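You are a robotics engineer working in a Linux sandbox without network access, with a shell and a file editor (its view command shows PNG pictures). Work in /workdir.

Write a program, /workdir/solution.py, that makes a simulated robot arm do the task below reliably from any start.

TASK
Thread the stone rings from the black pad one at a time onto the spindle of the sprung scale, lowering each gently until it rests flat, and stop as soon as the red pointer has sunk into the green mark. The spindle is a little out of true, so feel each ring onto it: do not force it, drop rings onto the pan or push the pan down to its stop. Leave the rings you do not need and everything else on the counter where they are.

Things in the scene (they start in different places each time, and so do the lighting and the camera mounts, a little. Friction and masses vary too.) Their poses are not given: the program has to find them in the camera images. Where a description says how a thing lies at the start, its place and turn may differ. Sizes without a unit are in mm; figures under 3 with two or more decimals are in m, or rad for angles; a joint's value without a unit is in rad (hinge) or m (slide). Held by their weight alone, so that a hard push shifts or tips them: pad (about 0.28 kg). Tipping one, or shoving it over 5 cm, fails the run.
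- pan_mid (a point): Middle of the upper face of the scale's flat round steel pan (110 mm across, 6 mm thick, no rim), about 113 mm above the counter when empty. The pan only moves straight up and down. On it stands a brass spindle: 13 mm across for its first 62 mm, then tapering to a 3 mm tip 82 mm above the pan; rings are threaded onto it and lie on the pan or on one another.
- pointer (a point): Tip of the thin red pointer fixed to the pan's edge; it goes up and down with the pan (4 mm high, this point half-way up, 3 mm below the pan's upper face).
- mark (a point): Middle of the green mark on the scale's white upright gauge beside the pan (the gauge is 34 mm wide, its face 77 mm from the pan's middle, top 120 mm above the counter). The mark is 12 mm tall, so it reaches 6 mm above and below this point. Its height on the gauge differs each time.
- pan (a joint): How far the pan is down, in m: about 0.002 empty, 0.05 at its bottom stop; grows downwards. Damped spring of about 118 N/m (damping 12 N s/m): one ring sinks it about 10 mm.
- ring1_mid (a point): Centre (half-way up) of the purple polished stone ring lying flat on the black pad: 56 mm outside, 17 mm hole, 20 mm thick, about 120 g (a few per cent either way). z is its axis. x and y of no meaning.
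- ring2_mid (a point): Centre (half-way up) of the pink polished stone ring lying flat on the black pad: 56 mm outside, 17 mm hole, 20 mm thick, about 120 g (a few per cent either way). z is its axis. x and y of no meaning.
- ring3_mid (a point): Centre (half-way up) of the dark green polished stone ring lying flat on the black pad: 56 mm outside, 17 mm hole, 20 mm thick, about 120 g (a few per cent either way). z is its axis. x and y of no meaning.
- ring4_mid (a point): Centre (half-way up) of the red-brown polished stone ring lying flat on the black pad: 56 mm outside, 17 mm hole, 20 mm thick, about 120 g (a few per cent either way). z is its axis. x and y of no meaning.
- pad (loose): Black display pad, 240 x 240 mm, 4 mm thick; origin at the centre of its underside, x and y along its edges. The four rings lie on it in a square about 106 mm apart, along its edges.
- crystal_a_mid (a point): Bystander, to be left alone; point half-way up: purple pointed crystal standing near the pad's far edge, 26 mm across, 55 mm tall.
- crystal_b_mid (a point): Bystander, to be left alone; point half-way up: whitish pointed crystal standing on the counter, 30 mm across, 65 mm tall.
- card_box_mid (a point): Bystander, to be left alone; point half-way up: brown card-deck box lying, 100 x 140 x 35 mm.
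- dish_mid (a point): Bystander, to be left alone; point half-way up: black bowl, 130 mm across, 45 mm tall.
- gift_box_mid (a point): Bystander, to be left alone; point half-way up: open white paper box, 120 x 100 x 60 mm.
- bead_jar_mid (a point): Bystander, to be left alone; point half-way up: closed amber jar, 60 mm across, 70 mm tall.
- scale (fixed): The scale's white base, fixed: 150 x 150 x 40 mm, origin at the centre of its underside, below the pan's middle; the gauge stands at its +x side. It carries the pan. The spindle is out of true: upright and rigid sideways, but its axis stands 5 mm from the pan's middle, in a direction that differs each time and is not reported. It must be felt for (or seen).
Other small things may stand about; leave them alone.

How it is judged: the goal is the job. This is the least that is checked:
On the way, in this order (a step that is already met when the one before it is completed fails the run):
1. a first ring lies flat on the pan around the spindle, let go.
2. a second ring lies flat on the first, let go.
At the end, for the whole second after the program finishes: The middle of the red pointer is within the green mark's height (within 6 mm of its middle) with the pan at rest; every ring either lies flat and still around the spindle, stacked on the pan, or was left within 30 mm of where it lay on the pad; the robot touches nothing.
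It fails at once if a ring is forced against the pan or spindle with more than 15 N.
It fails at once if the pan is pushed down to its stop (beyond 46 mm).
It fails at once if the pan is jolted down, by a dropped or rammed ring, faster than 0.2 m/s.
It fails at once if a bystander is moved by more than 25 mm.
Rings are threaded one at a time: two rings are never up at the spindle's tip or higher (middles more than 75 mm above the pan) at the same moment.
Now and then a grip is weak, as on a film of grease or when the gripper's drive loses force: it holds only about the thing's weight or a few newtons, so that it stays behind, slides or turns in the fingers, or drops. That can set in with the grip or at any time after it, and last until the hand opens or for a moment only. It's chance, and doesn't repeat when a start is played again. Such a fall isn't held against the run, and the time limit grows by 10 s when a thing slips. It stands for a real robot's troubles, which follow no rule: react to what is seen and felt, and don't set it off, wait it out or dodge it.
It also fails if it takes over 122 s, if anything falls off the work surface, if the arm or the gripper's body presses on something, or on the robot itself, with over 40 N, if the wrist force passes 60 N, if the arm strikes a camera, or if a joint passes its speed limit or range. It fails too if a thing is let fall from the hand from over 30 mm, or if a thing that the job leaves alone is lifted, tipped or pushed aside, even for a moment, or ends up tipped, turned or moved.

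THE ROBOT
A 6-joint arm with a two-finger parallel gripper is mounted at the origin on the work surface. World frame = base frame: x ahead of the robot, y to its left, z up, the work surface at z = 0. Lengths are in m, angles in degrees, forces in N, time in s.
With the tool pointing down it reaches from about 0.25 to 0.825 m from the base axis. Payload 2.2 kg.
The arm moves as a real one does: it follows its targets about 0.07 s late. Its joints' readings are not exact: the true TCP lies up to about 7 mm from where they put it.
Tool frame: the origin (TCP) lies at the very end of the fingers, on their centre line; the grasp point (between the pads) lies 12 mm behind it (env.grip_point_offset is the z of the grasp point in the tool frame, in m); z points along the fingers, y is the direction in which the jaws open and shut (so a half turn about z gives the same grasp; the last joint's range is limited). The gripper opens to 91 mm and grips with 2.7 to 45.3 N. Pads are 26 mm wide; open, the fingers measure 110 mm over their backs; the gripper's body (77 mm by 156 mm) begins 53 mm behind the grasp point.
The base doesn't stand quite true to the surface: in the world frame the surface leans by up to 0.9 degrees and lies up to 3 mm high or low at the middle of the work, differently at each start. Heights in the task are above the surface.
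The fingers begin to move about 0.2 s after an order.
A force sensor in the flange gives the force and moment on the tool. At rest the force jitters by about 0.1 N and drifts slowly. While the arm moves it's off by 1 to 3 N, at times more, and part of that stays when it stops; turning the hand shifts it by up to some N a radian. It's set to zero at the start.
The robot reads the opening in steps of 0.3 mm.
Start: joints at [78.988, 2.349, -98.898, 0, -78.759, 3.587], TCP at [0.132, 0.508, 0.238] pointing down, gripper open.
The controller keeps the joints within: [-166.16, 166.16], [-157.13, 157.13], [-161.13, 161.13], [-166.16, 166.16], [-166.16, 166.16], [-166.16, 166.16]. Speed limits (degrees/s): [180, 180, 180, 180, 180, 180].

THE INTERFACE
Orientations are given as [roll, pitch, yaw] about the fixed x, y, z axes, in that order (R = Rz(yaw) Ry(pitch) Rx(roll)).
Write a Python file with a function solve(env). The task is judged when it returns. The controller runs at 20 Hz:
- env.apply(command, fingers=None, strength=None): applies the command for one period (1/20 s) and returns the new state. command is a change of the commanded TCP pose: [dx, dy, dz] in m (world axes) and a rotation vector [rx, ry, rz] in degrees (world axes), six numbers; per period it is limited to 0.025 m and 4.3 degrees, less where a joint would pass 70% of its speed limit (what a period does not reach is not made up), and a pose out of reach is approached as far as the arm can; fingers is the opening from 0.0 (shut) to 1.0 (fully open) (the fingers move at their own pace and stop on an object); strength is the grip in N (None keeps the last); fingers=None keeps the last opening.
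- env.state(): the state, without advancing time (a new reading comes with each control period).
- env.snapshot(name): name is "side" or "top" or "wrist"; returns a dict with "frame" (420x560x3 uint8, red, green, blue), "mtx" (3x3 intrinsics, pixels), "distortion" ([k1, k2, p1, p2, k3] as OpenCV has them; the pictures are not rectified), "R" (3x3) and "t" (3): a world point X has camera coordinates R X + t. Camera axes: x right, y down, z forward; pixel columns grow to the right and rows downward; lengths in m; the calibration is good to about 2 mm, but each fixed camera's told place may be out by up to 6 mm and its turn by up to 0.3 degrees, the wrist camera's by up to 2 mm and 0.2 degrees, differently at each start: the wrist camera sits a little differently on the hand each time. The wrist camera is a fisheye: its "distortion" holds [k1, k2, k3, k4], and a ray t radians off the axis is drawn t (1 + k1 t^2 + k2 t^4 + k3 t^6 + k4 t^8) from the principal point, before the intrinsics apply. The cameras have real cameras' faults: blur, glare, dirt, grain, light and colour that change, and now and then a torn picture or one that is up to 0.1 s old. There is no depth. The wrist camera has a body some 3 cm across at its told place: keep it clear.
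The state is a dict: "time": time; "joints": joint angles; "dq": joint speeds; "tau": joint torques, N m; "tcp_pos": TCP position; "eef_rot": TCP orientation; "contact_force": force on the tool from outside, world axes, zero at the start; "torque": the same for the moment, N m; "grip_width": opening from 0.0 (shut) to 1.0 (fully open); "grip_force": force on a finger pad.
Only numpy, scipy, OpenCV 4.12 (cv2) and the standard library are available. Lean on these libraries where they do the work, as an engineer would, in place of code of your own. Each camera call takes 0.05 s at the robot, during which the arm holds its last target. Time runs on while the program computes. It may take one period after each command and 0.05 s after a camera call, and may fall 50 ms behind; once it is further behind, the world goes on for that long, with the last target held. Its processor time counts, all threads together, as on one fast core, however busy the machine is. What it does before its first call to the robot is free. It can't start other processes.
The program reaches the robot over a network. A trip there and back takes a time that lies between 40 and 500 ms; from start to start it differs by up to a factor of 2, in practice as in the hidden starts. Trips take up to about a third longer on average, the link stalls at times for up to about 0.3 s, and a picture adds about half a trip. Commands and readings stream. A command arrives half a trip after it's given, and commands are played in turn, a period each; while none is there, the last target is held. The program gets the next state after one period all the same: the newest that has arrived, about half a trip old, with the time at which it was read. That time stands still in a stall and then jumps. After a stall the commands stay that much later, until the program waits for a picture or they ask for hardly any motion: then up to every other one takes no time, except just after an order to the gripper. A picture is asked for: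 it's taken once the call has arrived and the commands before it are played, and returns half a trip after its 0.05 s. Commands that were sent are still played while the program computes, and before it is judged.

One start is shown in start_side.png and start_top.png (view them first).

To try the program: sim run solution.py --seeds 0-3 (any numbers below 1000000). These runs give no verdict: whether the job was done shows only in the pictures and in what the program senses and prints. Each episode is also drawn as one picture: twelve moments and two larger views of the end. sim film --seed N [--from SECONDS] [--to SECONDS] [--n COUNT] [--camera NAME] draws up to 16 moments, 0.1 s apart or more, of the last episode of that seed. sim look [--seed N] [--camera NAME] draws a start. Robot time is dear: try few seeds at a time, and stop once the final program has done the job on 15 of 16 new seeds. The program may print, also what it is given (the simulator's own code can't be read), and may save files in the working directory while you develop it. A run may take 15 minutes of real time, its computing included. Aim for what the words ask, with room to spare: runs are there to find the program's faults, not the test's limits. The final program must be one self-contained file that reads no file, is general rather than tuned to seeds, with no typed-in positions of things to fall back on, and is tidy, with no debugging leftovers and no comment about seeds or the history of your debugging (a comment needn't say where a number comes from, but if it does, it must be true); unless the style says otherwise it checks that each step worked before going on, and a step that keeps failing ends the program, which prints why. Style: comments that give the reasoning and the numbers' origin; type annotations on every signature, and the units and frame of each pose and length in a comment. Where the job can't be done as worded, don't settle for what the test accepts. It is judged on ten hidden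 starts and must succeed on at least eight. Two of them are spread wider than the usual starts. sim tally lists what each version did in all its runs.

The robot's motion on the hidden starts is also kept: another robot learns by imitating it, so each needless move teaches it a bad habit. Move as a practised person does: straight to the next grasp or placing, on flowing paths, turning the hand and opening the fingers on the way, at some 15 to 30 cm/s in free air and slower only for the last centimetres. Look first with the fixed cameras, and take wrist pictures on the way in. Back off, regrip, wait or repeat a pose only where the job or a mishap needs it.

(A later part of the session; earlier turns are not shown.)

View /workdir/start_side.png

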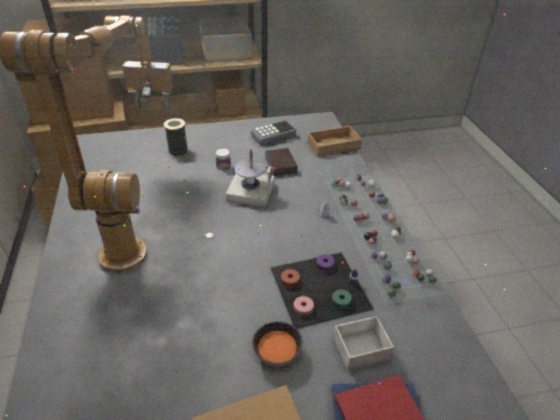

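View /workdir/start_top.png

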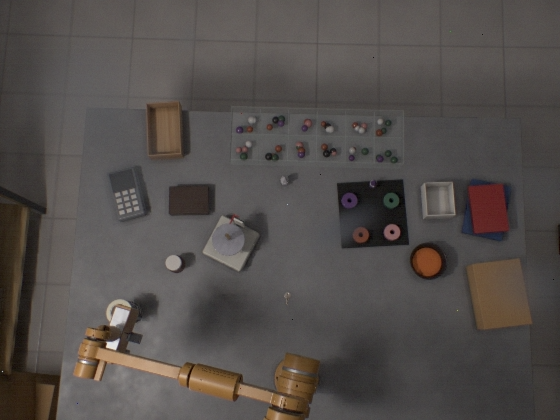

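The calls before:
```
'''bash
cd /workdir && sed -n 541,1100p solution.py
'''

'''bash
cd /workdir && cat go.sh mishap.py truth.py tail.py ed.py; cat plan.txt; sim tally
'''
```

```text

    def frame(self, values: Array, local: Sequence[float]) -> Pose:
        """The scale frame that the parameters give, moved to a point (m) in it."""
        rot = tilted(values[self.TILT]) @ turn(values[self.YAW])
        return rot, values[self.PAN] + rot @ local

    def pan_pose(self, values: Array) -> Pose:
        """The frame of the pan and its pointer."""
        return self.frame(values, [0, 0, -values[self.SUNK]])

    def spindle_pose(self, values: Array) -> Pose:
        """The frame of the spindle, with its origin at the foot."""
        return self.frame(values, [*values[self.FOOT], -values[self.SUNK]])

    def mark_pose(self, values: Array) -> Pose:
        """The frame of MARK_BOX."""
        return self.frame(values, [0, 0, values[self.MARK]])

    def point(self, local: Sequence[float] = (0, 0, 0)) -> Array:
        """World position (m) of a point (m) in the scale frame."""
        return self.frame(self.known.mean, local)[1]

    def on_spindle(self, height: float) -> Array:
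        """World position (m) on the spindle's axis, height (m) above the empty pan."""
        return self.point([*self.known.mean[self.FOOT], height])

    def acquire(self, view: View) -> None:
        """Correct the rough pose by searching a wrist picture for the pointer and the spindle."""
        grid = around(self.rough[self.PAN], 0.14, 0.001)
        margin = 95     # cells that only the pointer reaches into; leaves 45 mm either way
        red = view.flatten(thin_things(view.tint("red"), 15, 0.2), grid, PAN_TOP - POINTER_DROP)
        brass = thin_things(view.tint("yellow"), 41, 0.15)
        spindle = np.min([view.flatten(brass, grid, PAN_TOP + height)
                          for height in (0.015, 0.04, 0.06)], axis=0)
        spindle = cv2.dilate(spindle, np.ones((5, 5)))      # it is 5 mm off the pan's middle
        yaws = self.rough[self.YAW] + np.radians(np.arange(-24, 25, 3))
        scores = np.array([mean_at(red, pointer_line(yaw), grid.step) + spindle / 2 for yaw in yaws])
        best, row, column = peak(scores[:, margin:-margin, margin:-margin])
        self.known.mean[:2] = grid.place(row + margin, column + margin)
        self.known.mean[self.YAW] = yaws[best]

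    def measure_spindle(self, view: View) -> bool:
        """Refine the pose from a wrist picture of the empty pan; False if it does not fit."""
        ring, red = circle(24), view.tint("red")
        corners = np.vstack([np.c_[radius * ring, np.full(len(ring), height)] for radius, height in
                             ((SPINDLE_R, 0), (SPINDLE_R, SHOULDER_H), (TIP_R, TIP_H))])
        spindle = Part(self.spindle_pose, hull_outline(corners), view.tint("yellow"))
        parts = [spindle] + [Part(self.pan_pose, box_outline(box), red)
                             for box in (POINTER_ARM, POINTER_BAR)]
        # One picture leaves the distance along its line of sight open, and the spindle's foot is
        # unknown at first. Either can be beyond the edge fit's reach, so search them first.
        least_known = np.linalg.eigh(self.known.cov[self.PAN, self.PAN])[1][:, -1]
        shifts = np.outer(np.arange(-0.014, 0.015, 0.002), least_known)
        start = scan(view, parts, self.known.mean, self.PAN, self.point() + shifts)
        feet = np.mgrid[-0.008:0.009:0.002, -0.008:0.009:0.002].reshape(2, -1).T
        start = scan(view, [spindle], start, self.FOOT, feet)
        estimate, shares = fit(view, parts, self.known, start, drift=0.0005)
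        if shares[0] < 0.5 or shares[1] < 0.4:
            return False
        self.known = estimate
        return True

    def read_gauge(self, view: View) -> Reading | None:
        """Read the gauge from a wrist picture; None if the pointer or the mark is unclear."""
        red = view.tint("red")
        pointer = [Part(self.pan_pose, box_outline(box), red)
                   for box in (POINTER_BAR, POINTER_ELBOW)]
        start = scan(view, pointer, self.known.mean, self.SUNK, np.arange(-0.006, 0.05, 0.001))
        # The pointer may lie in front of the mark: leave out what it covers, and 3 pixels round.
        hidden = np.zeros(red.shape, np.float32)
        for part in pointer:
            pose = part.place(start)
            pixels = seen(view, [pose], part.outline(view, pose)[0])[0]
            cv2.fillConvexPoly(hidden, np.round(pixels).astype(np.int32), 1.0)
        mark = Part(self.mark_pose, box_outline(MARK_BOX), view.tint("green"),
                    cv2.dilate(hidden, np.ones((7, 7))))
        start = scan(view, [mark], start, self.MARK, np.arange(-0.06, 0.0, 0.001))
        prior = Estimate(start, self.known.cov.copy())
        prior.cov[self.SUNK, self.SUNK] = SINK ** 2
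        estimate, shares = fit(view, [mark] + pointer, prior, start, drift=0.001)
        if min(shares[:2]) < 0.4:
            return None
        sunk, mark_height = estimate.mean[[self.SUNK, self.MARK]]
        # Seen from the side, only the short ends of the parts tell their height, and where glare
        # washes out some of the pointer, what is left of it is off-centre.
        from_side = ((view.eye - self.point()) @ turn(self.yaw))[0] < MARK_BOX[0][0] + 0.05
        error = 0.002 if min(shares) < 0.5 else 0.0015 if from_side else 0.0006
        return Reading(float(sunk), float(-sunk - POINTER_DROP - mark_height), error)


# ====================================== Motion ======================================

PERIOD = 0.05                   # s
FREE_SPEED = 0.28               # m/s in free air
TURN_SPEED = np.radians(65)     # rad/s; the controller allows 86 degrees/s
BLEND = np.hanning(13)[1:-1] / np.hanning(13).sum()     # rounds starts and corners over 0.55 s
CAMERA = np.array([0.0669, -0.0132, -0.1516])           # the wrist camera's told place, tool, m
WRIST_LENGTH = 0.30             # m from the TCP back to the wrist's centre
LAST_JOINT = np.radians(155)    # rad that the hand may turn from the arm's plane; its range is 166
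GRIP_FORCE = 25.0               # N, some 20 times a ring's weight, as polished stone is slippery
REACH = 0.82                    # m from the base axis

Leg = tuple[Array, float]       # where the TCP goes next (world, m), and how fast (m/s)


def hand(yaw: float, lean: float = 0.0) -> Rotation:
    """Fingers down, camera towards yaw (world, rad), the hand leaning that way by lean (rad)."""
    return Rotation.from_euler("xyz", [np.pi, lean, yaw])


class Arm:
    """Streams smooth paths and keeps track of the commanded pose."""

    def __init__(self, env: Any) -> None:
        self.env = env
        self.states: deque[dict[str, Any]] = deque([env.state()], maxlen=10)
        self.pos = self.tcp         # commanded TCP, world, m
        self.rot = Rotation.from_euler("xyz", self.state["eef_rot"], degrees=True)
        self.order: tuple[float | None, float | None] = (None, None)    # for the next period

    @property
    def state(self) -> dict[str, Any]:
        """The newest reading; it trails the commands by about 0.4 s."""
        return self.states[-1]

    @property
    def tcp(self) -> Array:
        """Measured TCP, world, m."""
        return np.array(self.state["tcp_pos"], float)

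    @property
    def width(self) -> float:
        """Measured opening, m."""
        return float(self.state["grip_width"]) * FULL_OPENING

    def force(self, count: int) -> Array:
        """Force on the tool (world, N), averaged over the last count readings."""
        return np.mean([state["contact_force"] for state in list(self.states)[-count:]], axis=0)

    def move_fingers(self, opening: float) -> None:
        """Order an opening (m) along with the next command."""
        self.order = opening / FULL_OPENING, GRIP_FORCE

    def step(self, change: Array) -> None:
        """Send one period's change: a shift (world, m) and a rotation vector (world, rad)."""
        state = self.env.apply(np.r_[change[:3], np.degrees(change[3:])], *self.order)
        self.order = None, None
        if state["time"] > self.state["time"]:      # in a stall the same reading repeats
            self.states.append(state)
        self.pos = self.pos + change[:3]
        self.rot = Rotation.from_rotvec(change[3:]) * self.rot

    def hold(self, seconds: float) -> None:
        """Keep the present target."""
        for _ in range(round(seconds / PERIOD)):
            self.step(np.zeros(6))

    def plan(self, legs: Sequence[Leg], rot: Rotation | None = None) -> Array:
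        """Changes, one a period, that flow through the legs and turn the hand to rot.

        The turn is shared out by the legs' level length, so the hand does not turn while it goes
        straight up or down between things.
        """
        shifts = np.diff([self.pos] + [goal for goal, _ in legs], axis=0)
        level = np.linalg.norm(shifts[:, :2], axis=1) + 1e-6
        twist = np.zeros(3) if rot is None else (rot * self.rot.inv()).as_rotvec()
        changes = []
        for shift, share, (_, speed) in zip(shifts, level / level.sum(), legs):
            seconds = max(np.linalg.norm(shift) / speed, share * np.linalg.norm(twist) / TURN_SPEED)
            count = max(int(np.ceil(seconds / PERIOD - 0.1)), 1)
            changes += [np.r_[shift, share * twist] / count] * count
        return signal.convolve(np.array(changes), BLEND[:, None], method="direct")

    def play(self, changes: Array, stop_if: Callable[[], bool] | None = None) -> bool:
        """Stream a plan; if stop_if comes true, brake and give False."""
        for change in changes:
            self.step(change)
            if stop_if is not None and stop_if():
                for share in (0.85, 0.6, 0.35, 0.15):
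                    self.step(share * change)
                return False
        return True

    def travel(self, legs: Sequence[Leg], rot: Rotation | None = None) -> None:
        """Flow through the legs, turning the hand to rot on the way."""
        self.play(self.plan(legs, rot))

    def look(self, camera: str = "wrist") -> View:
        """A picture at rest: the arm trails by 0.07 s and a picture may be 0.1 s old."""
        self.hold(0.15)
        view = View(self.env.snapshot(camera))
        self.states.append(self.env.state())
        # The controller does not make up for a command that it had to cut short.
        if camera == "wrist" and np.linalg.norm(self.tcp_in(view) - self.pos) > 0.008:
            self.hold(0.5)
            self.pos = self.tcp
        return view

    def tcp_in(self, view: View) -> Array:
        """Where the TCP was (world, m) for a wrist picture, even if the state is stale."""
        rot = Rotation.from_euler("xyz", self.state["eef_rot"], degrees=True)
        return view.eye - rot.apply(CAMERA)


# ====================================== The job ======================================

TRIES = 3
OPEN, SHUT = 0.072, 0.046   # m; shutting only this far keeps an emptied hand off the spindle
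# From a ring's upper face down to the TCP (m). The fingertips stay 7 mm off the ground, and the
# spindle's tip ends 75 mm behind the TCP, where the hand is still free between the fingers.
GRIP_DEPTH = 0.013
LOOK_HEIGHT = 0.075         # m from a lying ring's upper face up to the TCP; clears the crystals
MOST_TILT = np.radians(12)  # of a ring in the fingers, that leaning the hand may make up for

# Footprints (tool xy, m) of the open fingers, and of the body with the bracket on its -x side.
FINGERS = np.array([(x, side * (OPEN / 2 + y)) for x in (-0.013, 0, 0.013)
                    for y in (0, 0.010) for side in (-1, 1)])
BODY = np.array([(x, y) for x in (-0.025, 0.025) for y in np.linspace(-0.078, 0.078, 7)]
                + [(-0.060, y) for y in (-0.015, 0.015)])
CAMERA_R = 0.017            # m

# Feeling the spindle. While the arm creeps, the averaged force wanders by up to about 1.2 N
# sideways; landing a ring takes its 1.2 N of weight and 0.5 N of damping off the hand.
YIELD_FORCE = 1.0           # N sideways, above which the hand gives way
YIELD_RATE = 0.003          # m/s for each N above that
YIELD_SPEED = 0.004         # m/s at most: under half the ring's 4 mm of play while a reading travels
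PAUSE_FORCE = 2.4           # N, above which the hand stops going down

# TCP places (scale frame, m) on opposite sides of the spindle, 30 mm above its tip, so that their
# pictures triangulate it and the arm's errors largely cancel. The first is on the way from the
# start to the pad, the second on the way from the pad to the spindle.
FIRST_LOOK = (-0.025, 0.110, TIP_H + 0.030)
STATION = (0.025, -0.125, TIP_H + 0.030)
# Where the mark should be (tool frame, m) to read the gauge: in sight beside a finger, with the
# hand beyond the gauge and on its way to the pad.
MARK_IN_TOOL = np.array([-0.021, -0.098, 0.050])


@dataclass
class Grasp:
    """A way to turn the hand over a lying ring."""
    yaw: float      # rad, world
    room: float     # m from the open hand to the nearest thing, or to what may be only a shadow
    fits: bool      # whether the hand clears the things whose places are known


class Job:
    """Threads rings until the pointer is in the mark."""

    def __init__(self, env: Any) -> None:
        for tries_left in reversed(range(TRIES)):
            self.top, side = View(env.snapshot("top")), View(env.snapshot("side"))
            try:
                self.rings = locate_rings(self.top)     # those not yet touched
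                self.pad = locate_pad(self.top, self.rings)
                self.scale = Scale(*locate_scale(self.top, side, self.pad))
                break
            except Failure:
                if not tries_left:
                    raise
        self.arm = Arm(env)
        self.offset = np.zeros(3)   # world, m: where the arm finds a ring, less the top camera's place
        self.triangulated = False   # whether the spindle has been seen from both sides
        self.threaded = 0
        self.readings: list[tuple[int, Reading]] = []   # each with the number of rings it was for

    @property
    def gap(self) -> float:
        """Height (m) of the pointer above the mark's middle, from all readings so far.

        Each is carried forward by the rings added since, which differ by a few per cent in weight.
        """
        since = np.array([self.threaded - count for count, _ in self.readings])
        gaps = np.array([reading.gap for _, reading in self.readings]) - since * SINK
        errors = np.hypot([reading.error for _, reading in self.readings], 0.04 * SINK * since)
        # A shadow across the mark can spoil one reading: drop those far from the most typical.
        typical = gaps[np.argmin(np.abs(gaps[:, None] - gaps) @ (1 / errors))]
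        return float(np.average(gaps, weights=(np.abs(gaps - typical) < 0.003) / errors ** 2))

    def run(self) -> None:
        """The whole job; raises Failure if a step keeps failing."""
        self.survey_scale()
        while self.threaded < FEWEST_RINGS or self.needs_ring():
            if not self.rings:
                raise Failure("all rings are on and the pointer is still above the mark")
< truncated lines 286-288 >
...          "from the mark's middle")
        if self.gap < -MARK_HALF:
            raise Failure("the pointer has passed the mark")

    def needs_ring(self) -> bool:
        """Whether the pointer has yet to sink into the mark.

        The mark reaches 6 mm either way and a ring sinks the pan by 10 mm, so deciding at half a
        ring leaves 1 mm for error on both sides. The last ring takes the pan to within 4 mm of its
        stop, so it is added only if the pointer is outside the mark altogether.
        """
        return self.gap > (MARK_HALF if self.threaded == RING_COUNT - 1 else SINK / 2)

    def observe(self, read: Callable[[View], Any],
                give_up: Callable[[], bool] | None = None) -> Any:
        """Read a wrist picture, and another only if that gave None; None if they all do."""
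        for attempt in range(TRIES):
            if attempt == TRIES - 1:    # so it was no torn picture: get out of the glare or dirt
                self.arm.travel([(self.arm.pos + [0, 0, 0.025], 0.15)])
            result = read(self.arm.look())
            if result is not None or (give_up is not None and give_up()):
                return result
        return None

    def route(self, start: Array, goal: Array, depth: int = 2) -> list[Leg]:
        """Legs from start to goal (world, m): straight, but lifted where the scale is in the way."""
        points, pan = np.linspace(start, goal, 25)[1:-1], self.scale.point()
        # Lowest safe TCP height over the pan (m) by distance from its middle (m): the hand, 48 mm
        # in radius, must clear the spindle, then the stack, then the gauge.
        floor = np.interp(np.linalg.norm((points - pan)[:, :2], axis=1),
                          [0.080, 0.100, 0.140, 0.165], [TIP_H + 0.028, 0.060, 0.022, -0.030])
        lack = pan[2] + floor - points[:, 2]
        if depth == 0 or lack.max() < 0.003:
            return [(goal, FREE_SPEED)]
        via = points[lack.argmax()] + [0, 0, lack.max()]
        return self.route(start, via, depth - 1) + self.route(via, goal, depth - 1)

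    def room_map(self, ring: Array) -> tuple[Grid, Array]:
        """Round a ring (world, m), how far (m) each cell is from what is not bare ground.

        The ground is judged in the top picture from the start, where the arm does not hide it.
        """
        listed = ring - self.offset
        grid = around(listed, 0.09, 0.0015)
        image = cv2.GaussianBlur(self.top.flatten(self.top.rgb, grid, listed[2]), (0, 0), 1.5)
        inset, radius = self.pad.inset(grid), np.linalg.norm(grid.places() - listed[:2], axis=2)
        on_pad = inset[peak(-radius)] > 0
        ground = (radius > RING_R + 0.008) & ((inset > 0.006) | (not on_pad))
        usual = np.median(image[ground & (radius < 0.06)], axis=0)
        blocked = (ground & (np.abs(image - usual).max(2) > 20)) | (radius > 0.085)
        if on_pad:      # the black bowl beside the pad would pass for pad
            blocked |= inset < -0.010
        room = ndimage.distance_transform_edt(~blocked) - ndimage.distance_transform_edt(blocked)
        return around(ring, 0.09, grid.step), (room * grid.step).astype(np.float32)

    def plan_grasp(self, ring: Array) -> Grasp:
        """The yaw nearest the scale's that leaves room for the hand over a ring (world, m)."""
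        scale, (grid, room) = self.scale, self.room_map(ring)
        others = [other + self.offset for other in self.rings]
        others = [other for other in others if np.linalg.norm(other - ring) > RING_R]
        # Round things (world position and radius, m) that each footprint has to keep out of.
        pan, gauge = (scale.point(), PAN_R), (scale.point(MARK_BOX[0]), 0.025)
        keep_out = [(FINGERS, [(other, RING_R) for other in others]), (BODY, [pan, gauge]),
                    (CAMERA[None, :2], [(scale.on_spindle(0), SPINDLE_R + CAMERA_R)])]
        options = []
        for change in np.radians(np.arange(-90, 91, 5)):
            if abs(scale.yaw + change - np.arctan2(ring[1], ring[0])) > LAST_JOINT:
                continue
            to_world = hand(scale.yaw + change).as_matrix()[:2, :2].T
            tips = ring[:2] + FINGERS @ to_world
            by_base = np.abs((tips - scale.point()[:2]) @ turn(scale.yaw)[:2, :2]).max(1) - BASE_HALF
            known = min([by_base.min()] + [
                np.linalg.norm(ring[:2] + footprint @ to_world - middle[:2], axis=1).min() - radius
                for footprint, things in keep_out for middle, radius in things])
            clear = float(min(known, sample(room, grid.cell(tips)[None]).min()))
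            # 12 mm of room is plenty; short of that, a radian's turn must gain 2 mm.
            worth = min(clear, 0.012) + 2 * min(known - 0.006, 0) - 0.002 * abs(change)
            options.append((known > 0.001, worth, Grasp(scale.yaw + change, clear, known > 0.001)))
        return max(options, key=lambda option: option[:2])[2]

    def survey_scale(self) -> None:
        """Pass by the scale on the way to the pad and take its first close picture."""
        arm, scale = self.arm, self.scale
        goal = scale.point(FIRST_LOOK)
        # Things the task does not list, up to 0.24 m tall, can stand on this way: arc over them.
        rise, fall = (np.r_[(arm.pos + share * (goal - arm.pos))[:2], 0.30] for share in (0.15, 0.8))
        arm.move_fingers(OPEN)
        arm.travel([(rise, FREE_SPEED), (fall, FREE_SPEED), (goal, 0.2)], hand(scale.yaw))

        def read(view: View) -> bool | None:
            scale.acquire(view)
            return scale.measure_spindle(view) or None

        if self.observe(read) is None:
            raise Failure("cannot make out the spindle")
        self.offset[2] = scale.point()[2] - PAN_TOP

    def add_ring(self) -> None:
        """Bring the handiest ring from the pad onto the spindle, fetching it again after a mishap."""
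        def cost(listed: Array) -> float:
            """Nearest first, but each mm of room lacking counts as 30 mm of way."""
            ring = listed + self.offset
            room = self.plan_grasp(ring).room
            return float(np.linalg.norm(ring - self.scale.point()) + 30 * max(0.010 - room, 0))

        listed = self.rings.pop(int(np.argmin([cost(ring) for ring in self.rings])))
        ring = self.pick(listed + self.offset)
        if ring is None:
            raise Failure("cannot make out the ring on the pad")
        self.offset[:2] = (ring - listed)[:2]
        for attempt in range(TRIES + 1):
            place = self.deliver(ring, regripped=attempt > 0)
            if place is None:
                self.threaded += 1
                return
            ring = self.pick(place)
            if ring is None:
                ring = self.pick(self.find_fallen())
            if ring is None:
                raise Failure("the fallen ring does not lie flat")
        raise Failure("the ring keeps slipping")

    def pick(self, guess: Array) -> Array | None:
        """Grip the ring whose upper face is near guess; gives where it was (world, m), or None."""
        arm, grasp = self.arm, self.plan_grasp(guess)
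        if not grasp.fits:
            raise Failure("there is no room for the hand round the ring")
        arm.move_fingers(OPEN)
        arm.travel(self.route(arm.pos, guess + [0, 0, LOOK_HEIGHT]), hand(grasp.yaw))
        ring = self.observe(lambda view: measure_lying_ring(view, guess))
        if ring is None:
            return None
        changes = arm.plan([(ring + [0, 0, 0.035], 0.20), (ring - [0, 0, GRIP_DEPTH], 0.11)])
        arm.play(changes[:-4])
        arm.move_fingers(SHUT)      # the fingers take these last 0.2 s to start
        arm.play(changes[-4:])
        for _ in range(round(2.0 / PERIOD)):
            arm.hold(PERIOD)
            if self.lost() or (arm.width < 2 * RING_R + 0.002 and arm.state["grip_force"] > 0.5):
                arm.pos = arm.tcp       # the arm has settled, so this is its true target
                return ring
        raise Failure("the fingers do not close on the ring")

    def lost(self) -> bool:
        """Whether the fingers have closed further than a ring allows."""
        return self.arm.width < 2 * RING_R - 0.004

    def deliver(self, ring: Array, regripped: bool) -> Array | None:
        """Take the ring, just gripped at ring (world, m), onto the spindle.

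        None once it lies there; after a mishap, where its upper face now is (world, m).
        """
        arm, scale, grasp = self.arm, self.scale, self.arm.rot
        lifted = arm.pos + [0, 0, LOOK_HEIGHT + GRIP_DEPTH]
        legs = [(arm.pos + [0, 0, 0.006], 0.06), (lifted, 0.20)]
        if not arm.play(arm.plan(legs + self.route(lifted, scale.point(STATION)), hand(scale.yaw)),
                        stop_if=self.lost):
            print("the ring slipped")
            stayed = arm.tcp[2] < lifted[2] and np.linalg.norm((arm.tcp - ring)[:2]) < 0.03
            return ring if stayed else self.find_fallen()

        for _ in range(TRIES):
            held = self.observe(self.measure_held, give_up=self.lost)
            if self.lost():
                print("the ring slipped")
                return self.find_fallen()
            if held is None and regripped:      # a fresh grip looks no clearer: it is the light
                held = np.array([0, 0, GRIP_DEPTH - RING_H / 2, 0, 0])
            if held is None or np.linalg.norm(held[3:]) > MOST_TILT:
                print("the ring does not sit square in the fingers")
                self.put_back(ring, grasp)
                return ring
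            if self.threaded == 0 and not self.triangulated:
                # Failing this too, the first picture alone is close enough to feel the way.
                self.triangulated = bool(self.observe(lambda view: scale.measure_spindle(view) or None))
            if self.thread(held):
                break
            print("the ring caught on the spindle")
            # Back off slowly: a brisk start swings the hand sideways by more than the ring's play.
            arm.travel([(self.above_tip(0.035), 0.05), (scale.point(STATION), 0.2)], hand(scale.yaw))
        else:
            self.put_back(ring, grasp)
            raise Failure("the ring keeps catching on the spindle")

        dropped = self.lost()
        if dropped:
            print("the ring slipped at the spindle")
        self.let_go()
        if not self.pan_has_sunk():
            return self.find_fallen()
        if dropped:
            self.check_stack()
        return None

    def measure_held(self, view: View) -> Array | None:
        """The held ring's middle from the TCP (world, m), then its tilt (rad); None if unclear.

        The same picture shows the gauge from the side and, while the pan is empty, the spindle.
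        """
        if self.threaded == 0 and not self.triangulated:
            self.triangulated = self.scale.measure_spindle(view)
        tcp = self.arm.tcp_in(view)
        pose = measure_held_ring(view, tcp + [0, 0, GRIP_DEPTH], self.scale.yaw)
        if pose is None:
            return None
        reading = self.scale.read_gauge(view)
        if reading is not None:
            self.readings.append((self.threaded, reading))
        return np.r_[pose[:3] - tilted(pose[3:])[:, 2] * RING_H / 2 - tcp, pose[3:]]

    def above_tip(self, height: float) -> Array:
        """The point (world, m) straight above the TCP, height (m) higher than the spindle's tip."""
        tip = self.scale.on_spindle(TIP_H - self.threaded * SINK)
        return np.r_[self.arm.pos[:2], tip[2] + height]

    def thread(self, held: Array) -> bool:
        """Feel the ring (as measure_held gave it) down until the pan bears it; False if it sticks."""
        arm, sunk, stack = self.arm, self.threaded * SINK, self.threaded * RING_H
        level = Rotation.from_rotvec([-held[3], -held[4], 0])

        def at(height: float) -> Array:
            """TCP (world, m) that has the ring's underside on the axis, height (m) over the pan."""
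            return self.scale.on_spindle(height + RING_H / 2 - sunk) - level.apply(held[:3])

        # A ring caught on the taper takes the pan with it, and it can be a second until the hand
        # has felt that and stopped: go no faster than the pan has room for above its stop.
        feel_speed = min(0.035, (PAN_TRAVEL - sunk) / 1.0)
        # The base joint overshoots a sideways stop by about 1 mm and sticks, so creep the last bit.
        short = (arm.pos - at(TIP_H)) * [1, 1, 0]
        short *= 0.001 / np.linalg.norm(short)
        legs = [(at(TIP_H + 0.020) + 2 * short, 0.17), (at(TIP_H - 0.005) + short, 0.07),
                (at(SHOULDER_H - 0.003) + short / 3, feel_speed)]
        if stack < SHOULDER_H - 0.025:      # once the ring is well past the taper, speed up
            legs += [(at(SHOULDER_H - 0.018), feel_speed), (at(stack + 0.002), 0.07)]
        # Follow the pan down until the spring carries all but a tenth of the ring.
        legs.append((at(stack - 0.9 * SINK), min(0.04, 1.5 * feel_speed)))

        changes, unloaded, paused = deque(arm.plan(legs, level * arm.rot)), [arm.force(1)], 0.0
        while changes and not self.lost():
            if arm.tcp[2] > at(TIP_H + 0.003)[2]:
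                unloaded.append(arm.force(1))       # nothing can touch yet: the sensor's zero
                arm.step(changes.popleft())
                continue
            felt = arm.force(4) - np.mean(unloaded[-20:], axis=0)
            sideways = float(np.linalg.norm(felt[:2]))
            speed = np.clip(YIELD_RATE * (sideways - YIELD_FORCE), 0, YIELD_SPEED)
            give = np.r_[felt[:2] / max(sideways, YIELD_FORCE) * speed * PERIOD, np.zeros(4)]
            if np.linalg.norm(felt) < PAUSE_FORCE:
                arm.step(changes.popleft() + give)
                continue
            if sideways < YIELD_FORCE and arm.tcp[2] < at(stack)[2]:
                break       # the pan already bears the ring's weight, and more
            paused += PERIOD
            if paused > 2.5 or np.linalg.norm(felt) > 12:   # 15 N would be forcing it
                return False
            arm.step(give)
        return True

    def let_go(self) -> None:
        """Open, rise clear of the spindle's tip and swing out to where the gauge's face shows."""
        arm, scale = self.arm, self.scale
        arm.move_fingers(OPEN)
        arm.hold(0.3)       # the fingers start 0.2 s after the order
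        # The more the hand leans outwards, the more squarely it sees the face; reach permitting.
        mark = scale.point(np.add(MARK_BOX[0], [0, 0, scale.rough[Scale.MARK]]))
        for lean in np.radians([15, 10, 5, 0]):
            rot = hand(scale.yaw, lean)
            goal = mark - rot.apply(MARK_IN_TOOL)
            if np.linalg.norm((goal - rot.apply([0, 0, WRIST_LENGTH]))[:2]) < REACH:
                break
        arm.travel([(self.above_tip(0.022), 0.20), (goal, 0.22)], rot)

    def pan_has_sunk(self) -> bool:
```

```text
cd /workdir; cat solution.py tail.py $2 > dev.py; sim run dev.py --seeds $1

# development only: injected mishaps, chosen by the plan file
_plan=eval(open('plan.txt').read()); _done=set()
_mh=Job.measure_held; _step=Arm.step; _init=Job.__init__; _J=[]
def _init2(self,env): _init(self,env); _J.append(self)
Job.__init__=_init2
def _mh2(self,view):
    h=_mh(self,view); p=_plan.get(self.threaded)
    if h is not None: print('  held',(h*1e3).round(1),'t=%.1f'%self.arm.state['time'])
    if h is not None and p and p[0]=='off' and (self.threaded not in _done):
        _done.add(self.threaded); h[:3]+=np.array(p[1])/1e3; print('  injected',p)
    return h
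Job.measure_held=_mh2
def _step2(self,change):
    j=_J[0] if _J else None
    if j:
        p=_plan.get(j.threaded)
        if p and p[0]=='drop' and j.threaded not in _done and self.state['grip_force']>15:
            d=np.linalg.norm((self.pos-j.scale.on_spindle(0))[:2])
            if d<p[1] and p[2]<self.pos[2]<p[3]:
                _done.add(j.threaded); self.move_fingers(.060); self._re=7; print('  injected',p,'t=%.1f'%self.state['time'])
        if getattr(self,'_re',0):
            self._re-=1
            if self._re==0 and self.order[0] is None: self.move_fingers(SHUT)
    _step(self,change)
Job.__init__=_init2; Arm.step=_step2
_pick=Job.pick
def _pick2(self,guess):
    p=_plan.get(self.threaded)
    if p and p[0]=='turn' and self.threaded not in _done:
        _done.add(self.threaded); global hand, GRIP_DEPTH
        h0,g0=hand,GRIP_DEPTH; hand=lambda y,l=0.:h0(y,np.radians(p[1])); GRIP_DEPTH=p[2]
        r=_pick(self,guess); hand,GRIP_DEPTH=h0,g0; print('  injected',p); return r
    return _pick(self,guess)
Job.pick=_pick2

_rio=Job.pan_has_sunk
def _rio2(self):
    ok=_rio(self);arm,sc=self.arm,self.scale
    print('  sunk seen %.1f'%(self.sunk_seen*1e3))
    if self.threaded>=1 and abs(self.gap)<.009:
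        mark=sc.point((.077,0,-.028));back=(arm.pos.copy(),arm.rot)
        rot=hand(sc.yaw,np.radians(38));goal=mark-rot.apply([-.021,-.08,.055])
        if np.linalg.norm((goal-rot.apply([0,0,.3]))[:2])<.87:
            arm.travel([(goal,.15)],rot);arm.hold(.3)
            print('  steep gauge',np.round(np.array(sc.read_gauge(arm.look()) or 0)*1e3,1));_rec['shots'][-1]['tag']='gauge'
            arm.travel([(back[0],.15)],back[1])
    return ok
Job.pan_has_sunk=_rio2


# ---- development recorder ----
import pickle as _pk, traceback as _tb
_solve=solve; _fit=fit; _fits=[]; _rec={'log':[],'shots':[],'fits':_fits}
def fit(view,parts,prior,start,drift=0.0):
    e,sh=_fit(view,parts,prior,start,drift)
    pts=[]
    for p in parts:
        pose=p.place(e.mean); pts.append(seen(view,[pose],p.outline(view,pose)[0])[0])
    _fits.append(dict(shot=len(_rec['shots'])-1,mean=e.mean.copy(),sd=np.sqrt(np.diag(e.cov)),shares=sh,pts=pts,start=np.array(start)))
    return e,sh
class _Env:
    def __init__(s,e): s.e=e; s.cmd=np.zeros(3)
    def state(s): return s.e.state()
    def apply(s,c,f=None,g=None):
        st=s.e.apply(c,f,g); s.cmd=s.cmd+np.array(c[:3]); _rec['log'].append(dict(st,cmd=s.cmd,f=f)); return st
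    def snapshot(s,n):
        d=s.e.snapshot(n); _rec['shots'].append(dict(d,name=n,state=s.e.state(),k=len(_rec['log']))); return d
def solve(env):
    try: _solve(_Env(env))
    except Exception: print(_tb.format_exc())
    k='%05d'%(abs(_rec['shots'][0]['t'][0]*1e7)%1e5); print('rec',k)
    _pk.dump(_rec,open('data/run_%s.pkl'%k,'wb'))
s=open('/workdir/solution.py').read()
def rep(a,b):
    global s
    assert s.count(a)==1,(a,s.count(a)); s=s.replace(a,b)
def between(a,b,new):
    global s
    i=s.index(a);j=s.index(b,i);s=s[:i]+new+s[j:]
def save(): open('/workdir/solution.py','w').write(s)
{0:('turn',18,.013),1:('drop',.135,.2,.3),2:('drop',1,.03,.06)}
version 1, probe0.py: 2 runs, on seeds 0-1; peak wrist force 0 N, highest fall 0 mm, largest shift of a thing to be left alone 0 mm
version 2, probe1.py: 1 runs, on seeds 0; peak wrist force 2 N, highest fall 0 mm, largest shift of a thing to be left alone 0 mm
version 3, probe2.py: 1 runs, on seeds 0; peak wrist force 4 N, highest fall 0 mm, largest shift of a thing to be left alone 0 mm
version 4, probe0.py: 14 runs, on seeds 0-13; peak wrist force 0 N, highest fall 0 mm, largest shift of a thing to be left alone 0 mm
version 5, dev.py: 6 runs, on seeds 0-5; peak wrist force 29 N, highest fall 0 mm, largest shift of a thing to be left alone 3 mm
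version 6, dev.py: 4 runs, on seeds 1-4; peak wrist force 3 N, highest fall 0 mm, largest shift of a thing to be left alone 0 mm
version 7, dev.py: 4 runs, on seeds 0,4,6-7; peak wrist force 3 N, highest fall 0 mm, largest shift of a thing to be left alone 0 mm
version 8, dev.py: 1 runs, on seeds 3; peak wrist force 10 N, highest fall 0 mm, largest shift of a thing to be left alone 0 mm
version 9, dev.py: 2 runs, on seeds 1-2; peak wrist force 2 N, highest fall 170 mm, largest shift of a thing to be left alone 0 mm
version 10, dev.py: 2 runs, on seeds 2,7; peak wrist force 60 N, highest fall 150 mm, largest shift of a thing to be left alone 0 mm
version 11, dev.py: 7 runs, on seeds 5,8-13; peak wrist force 3 N, highest fall 0 mm, largest shift of a thing to be left alone 0 mm
The program as it stands hasn't run.
```

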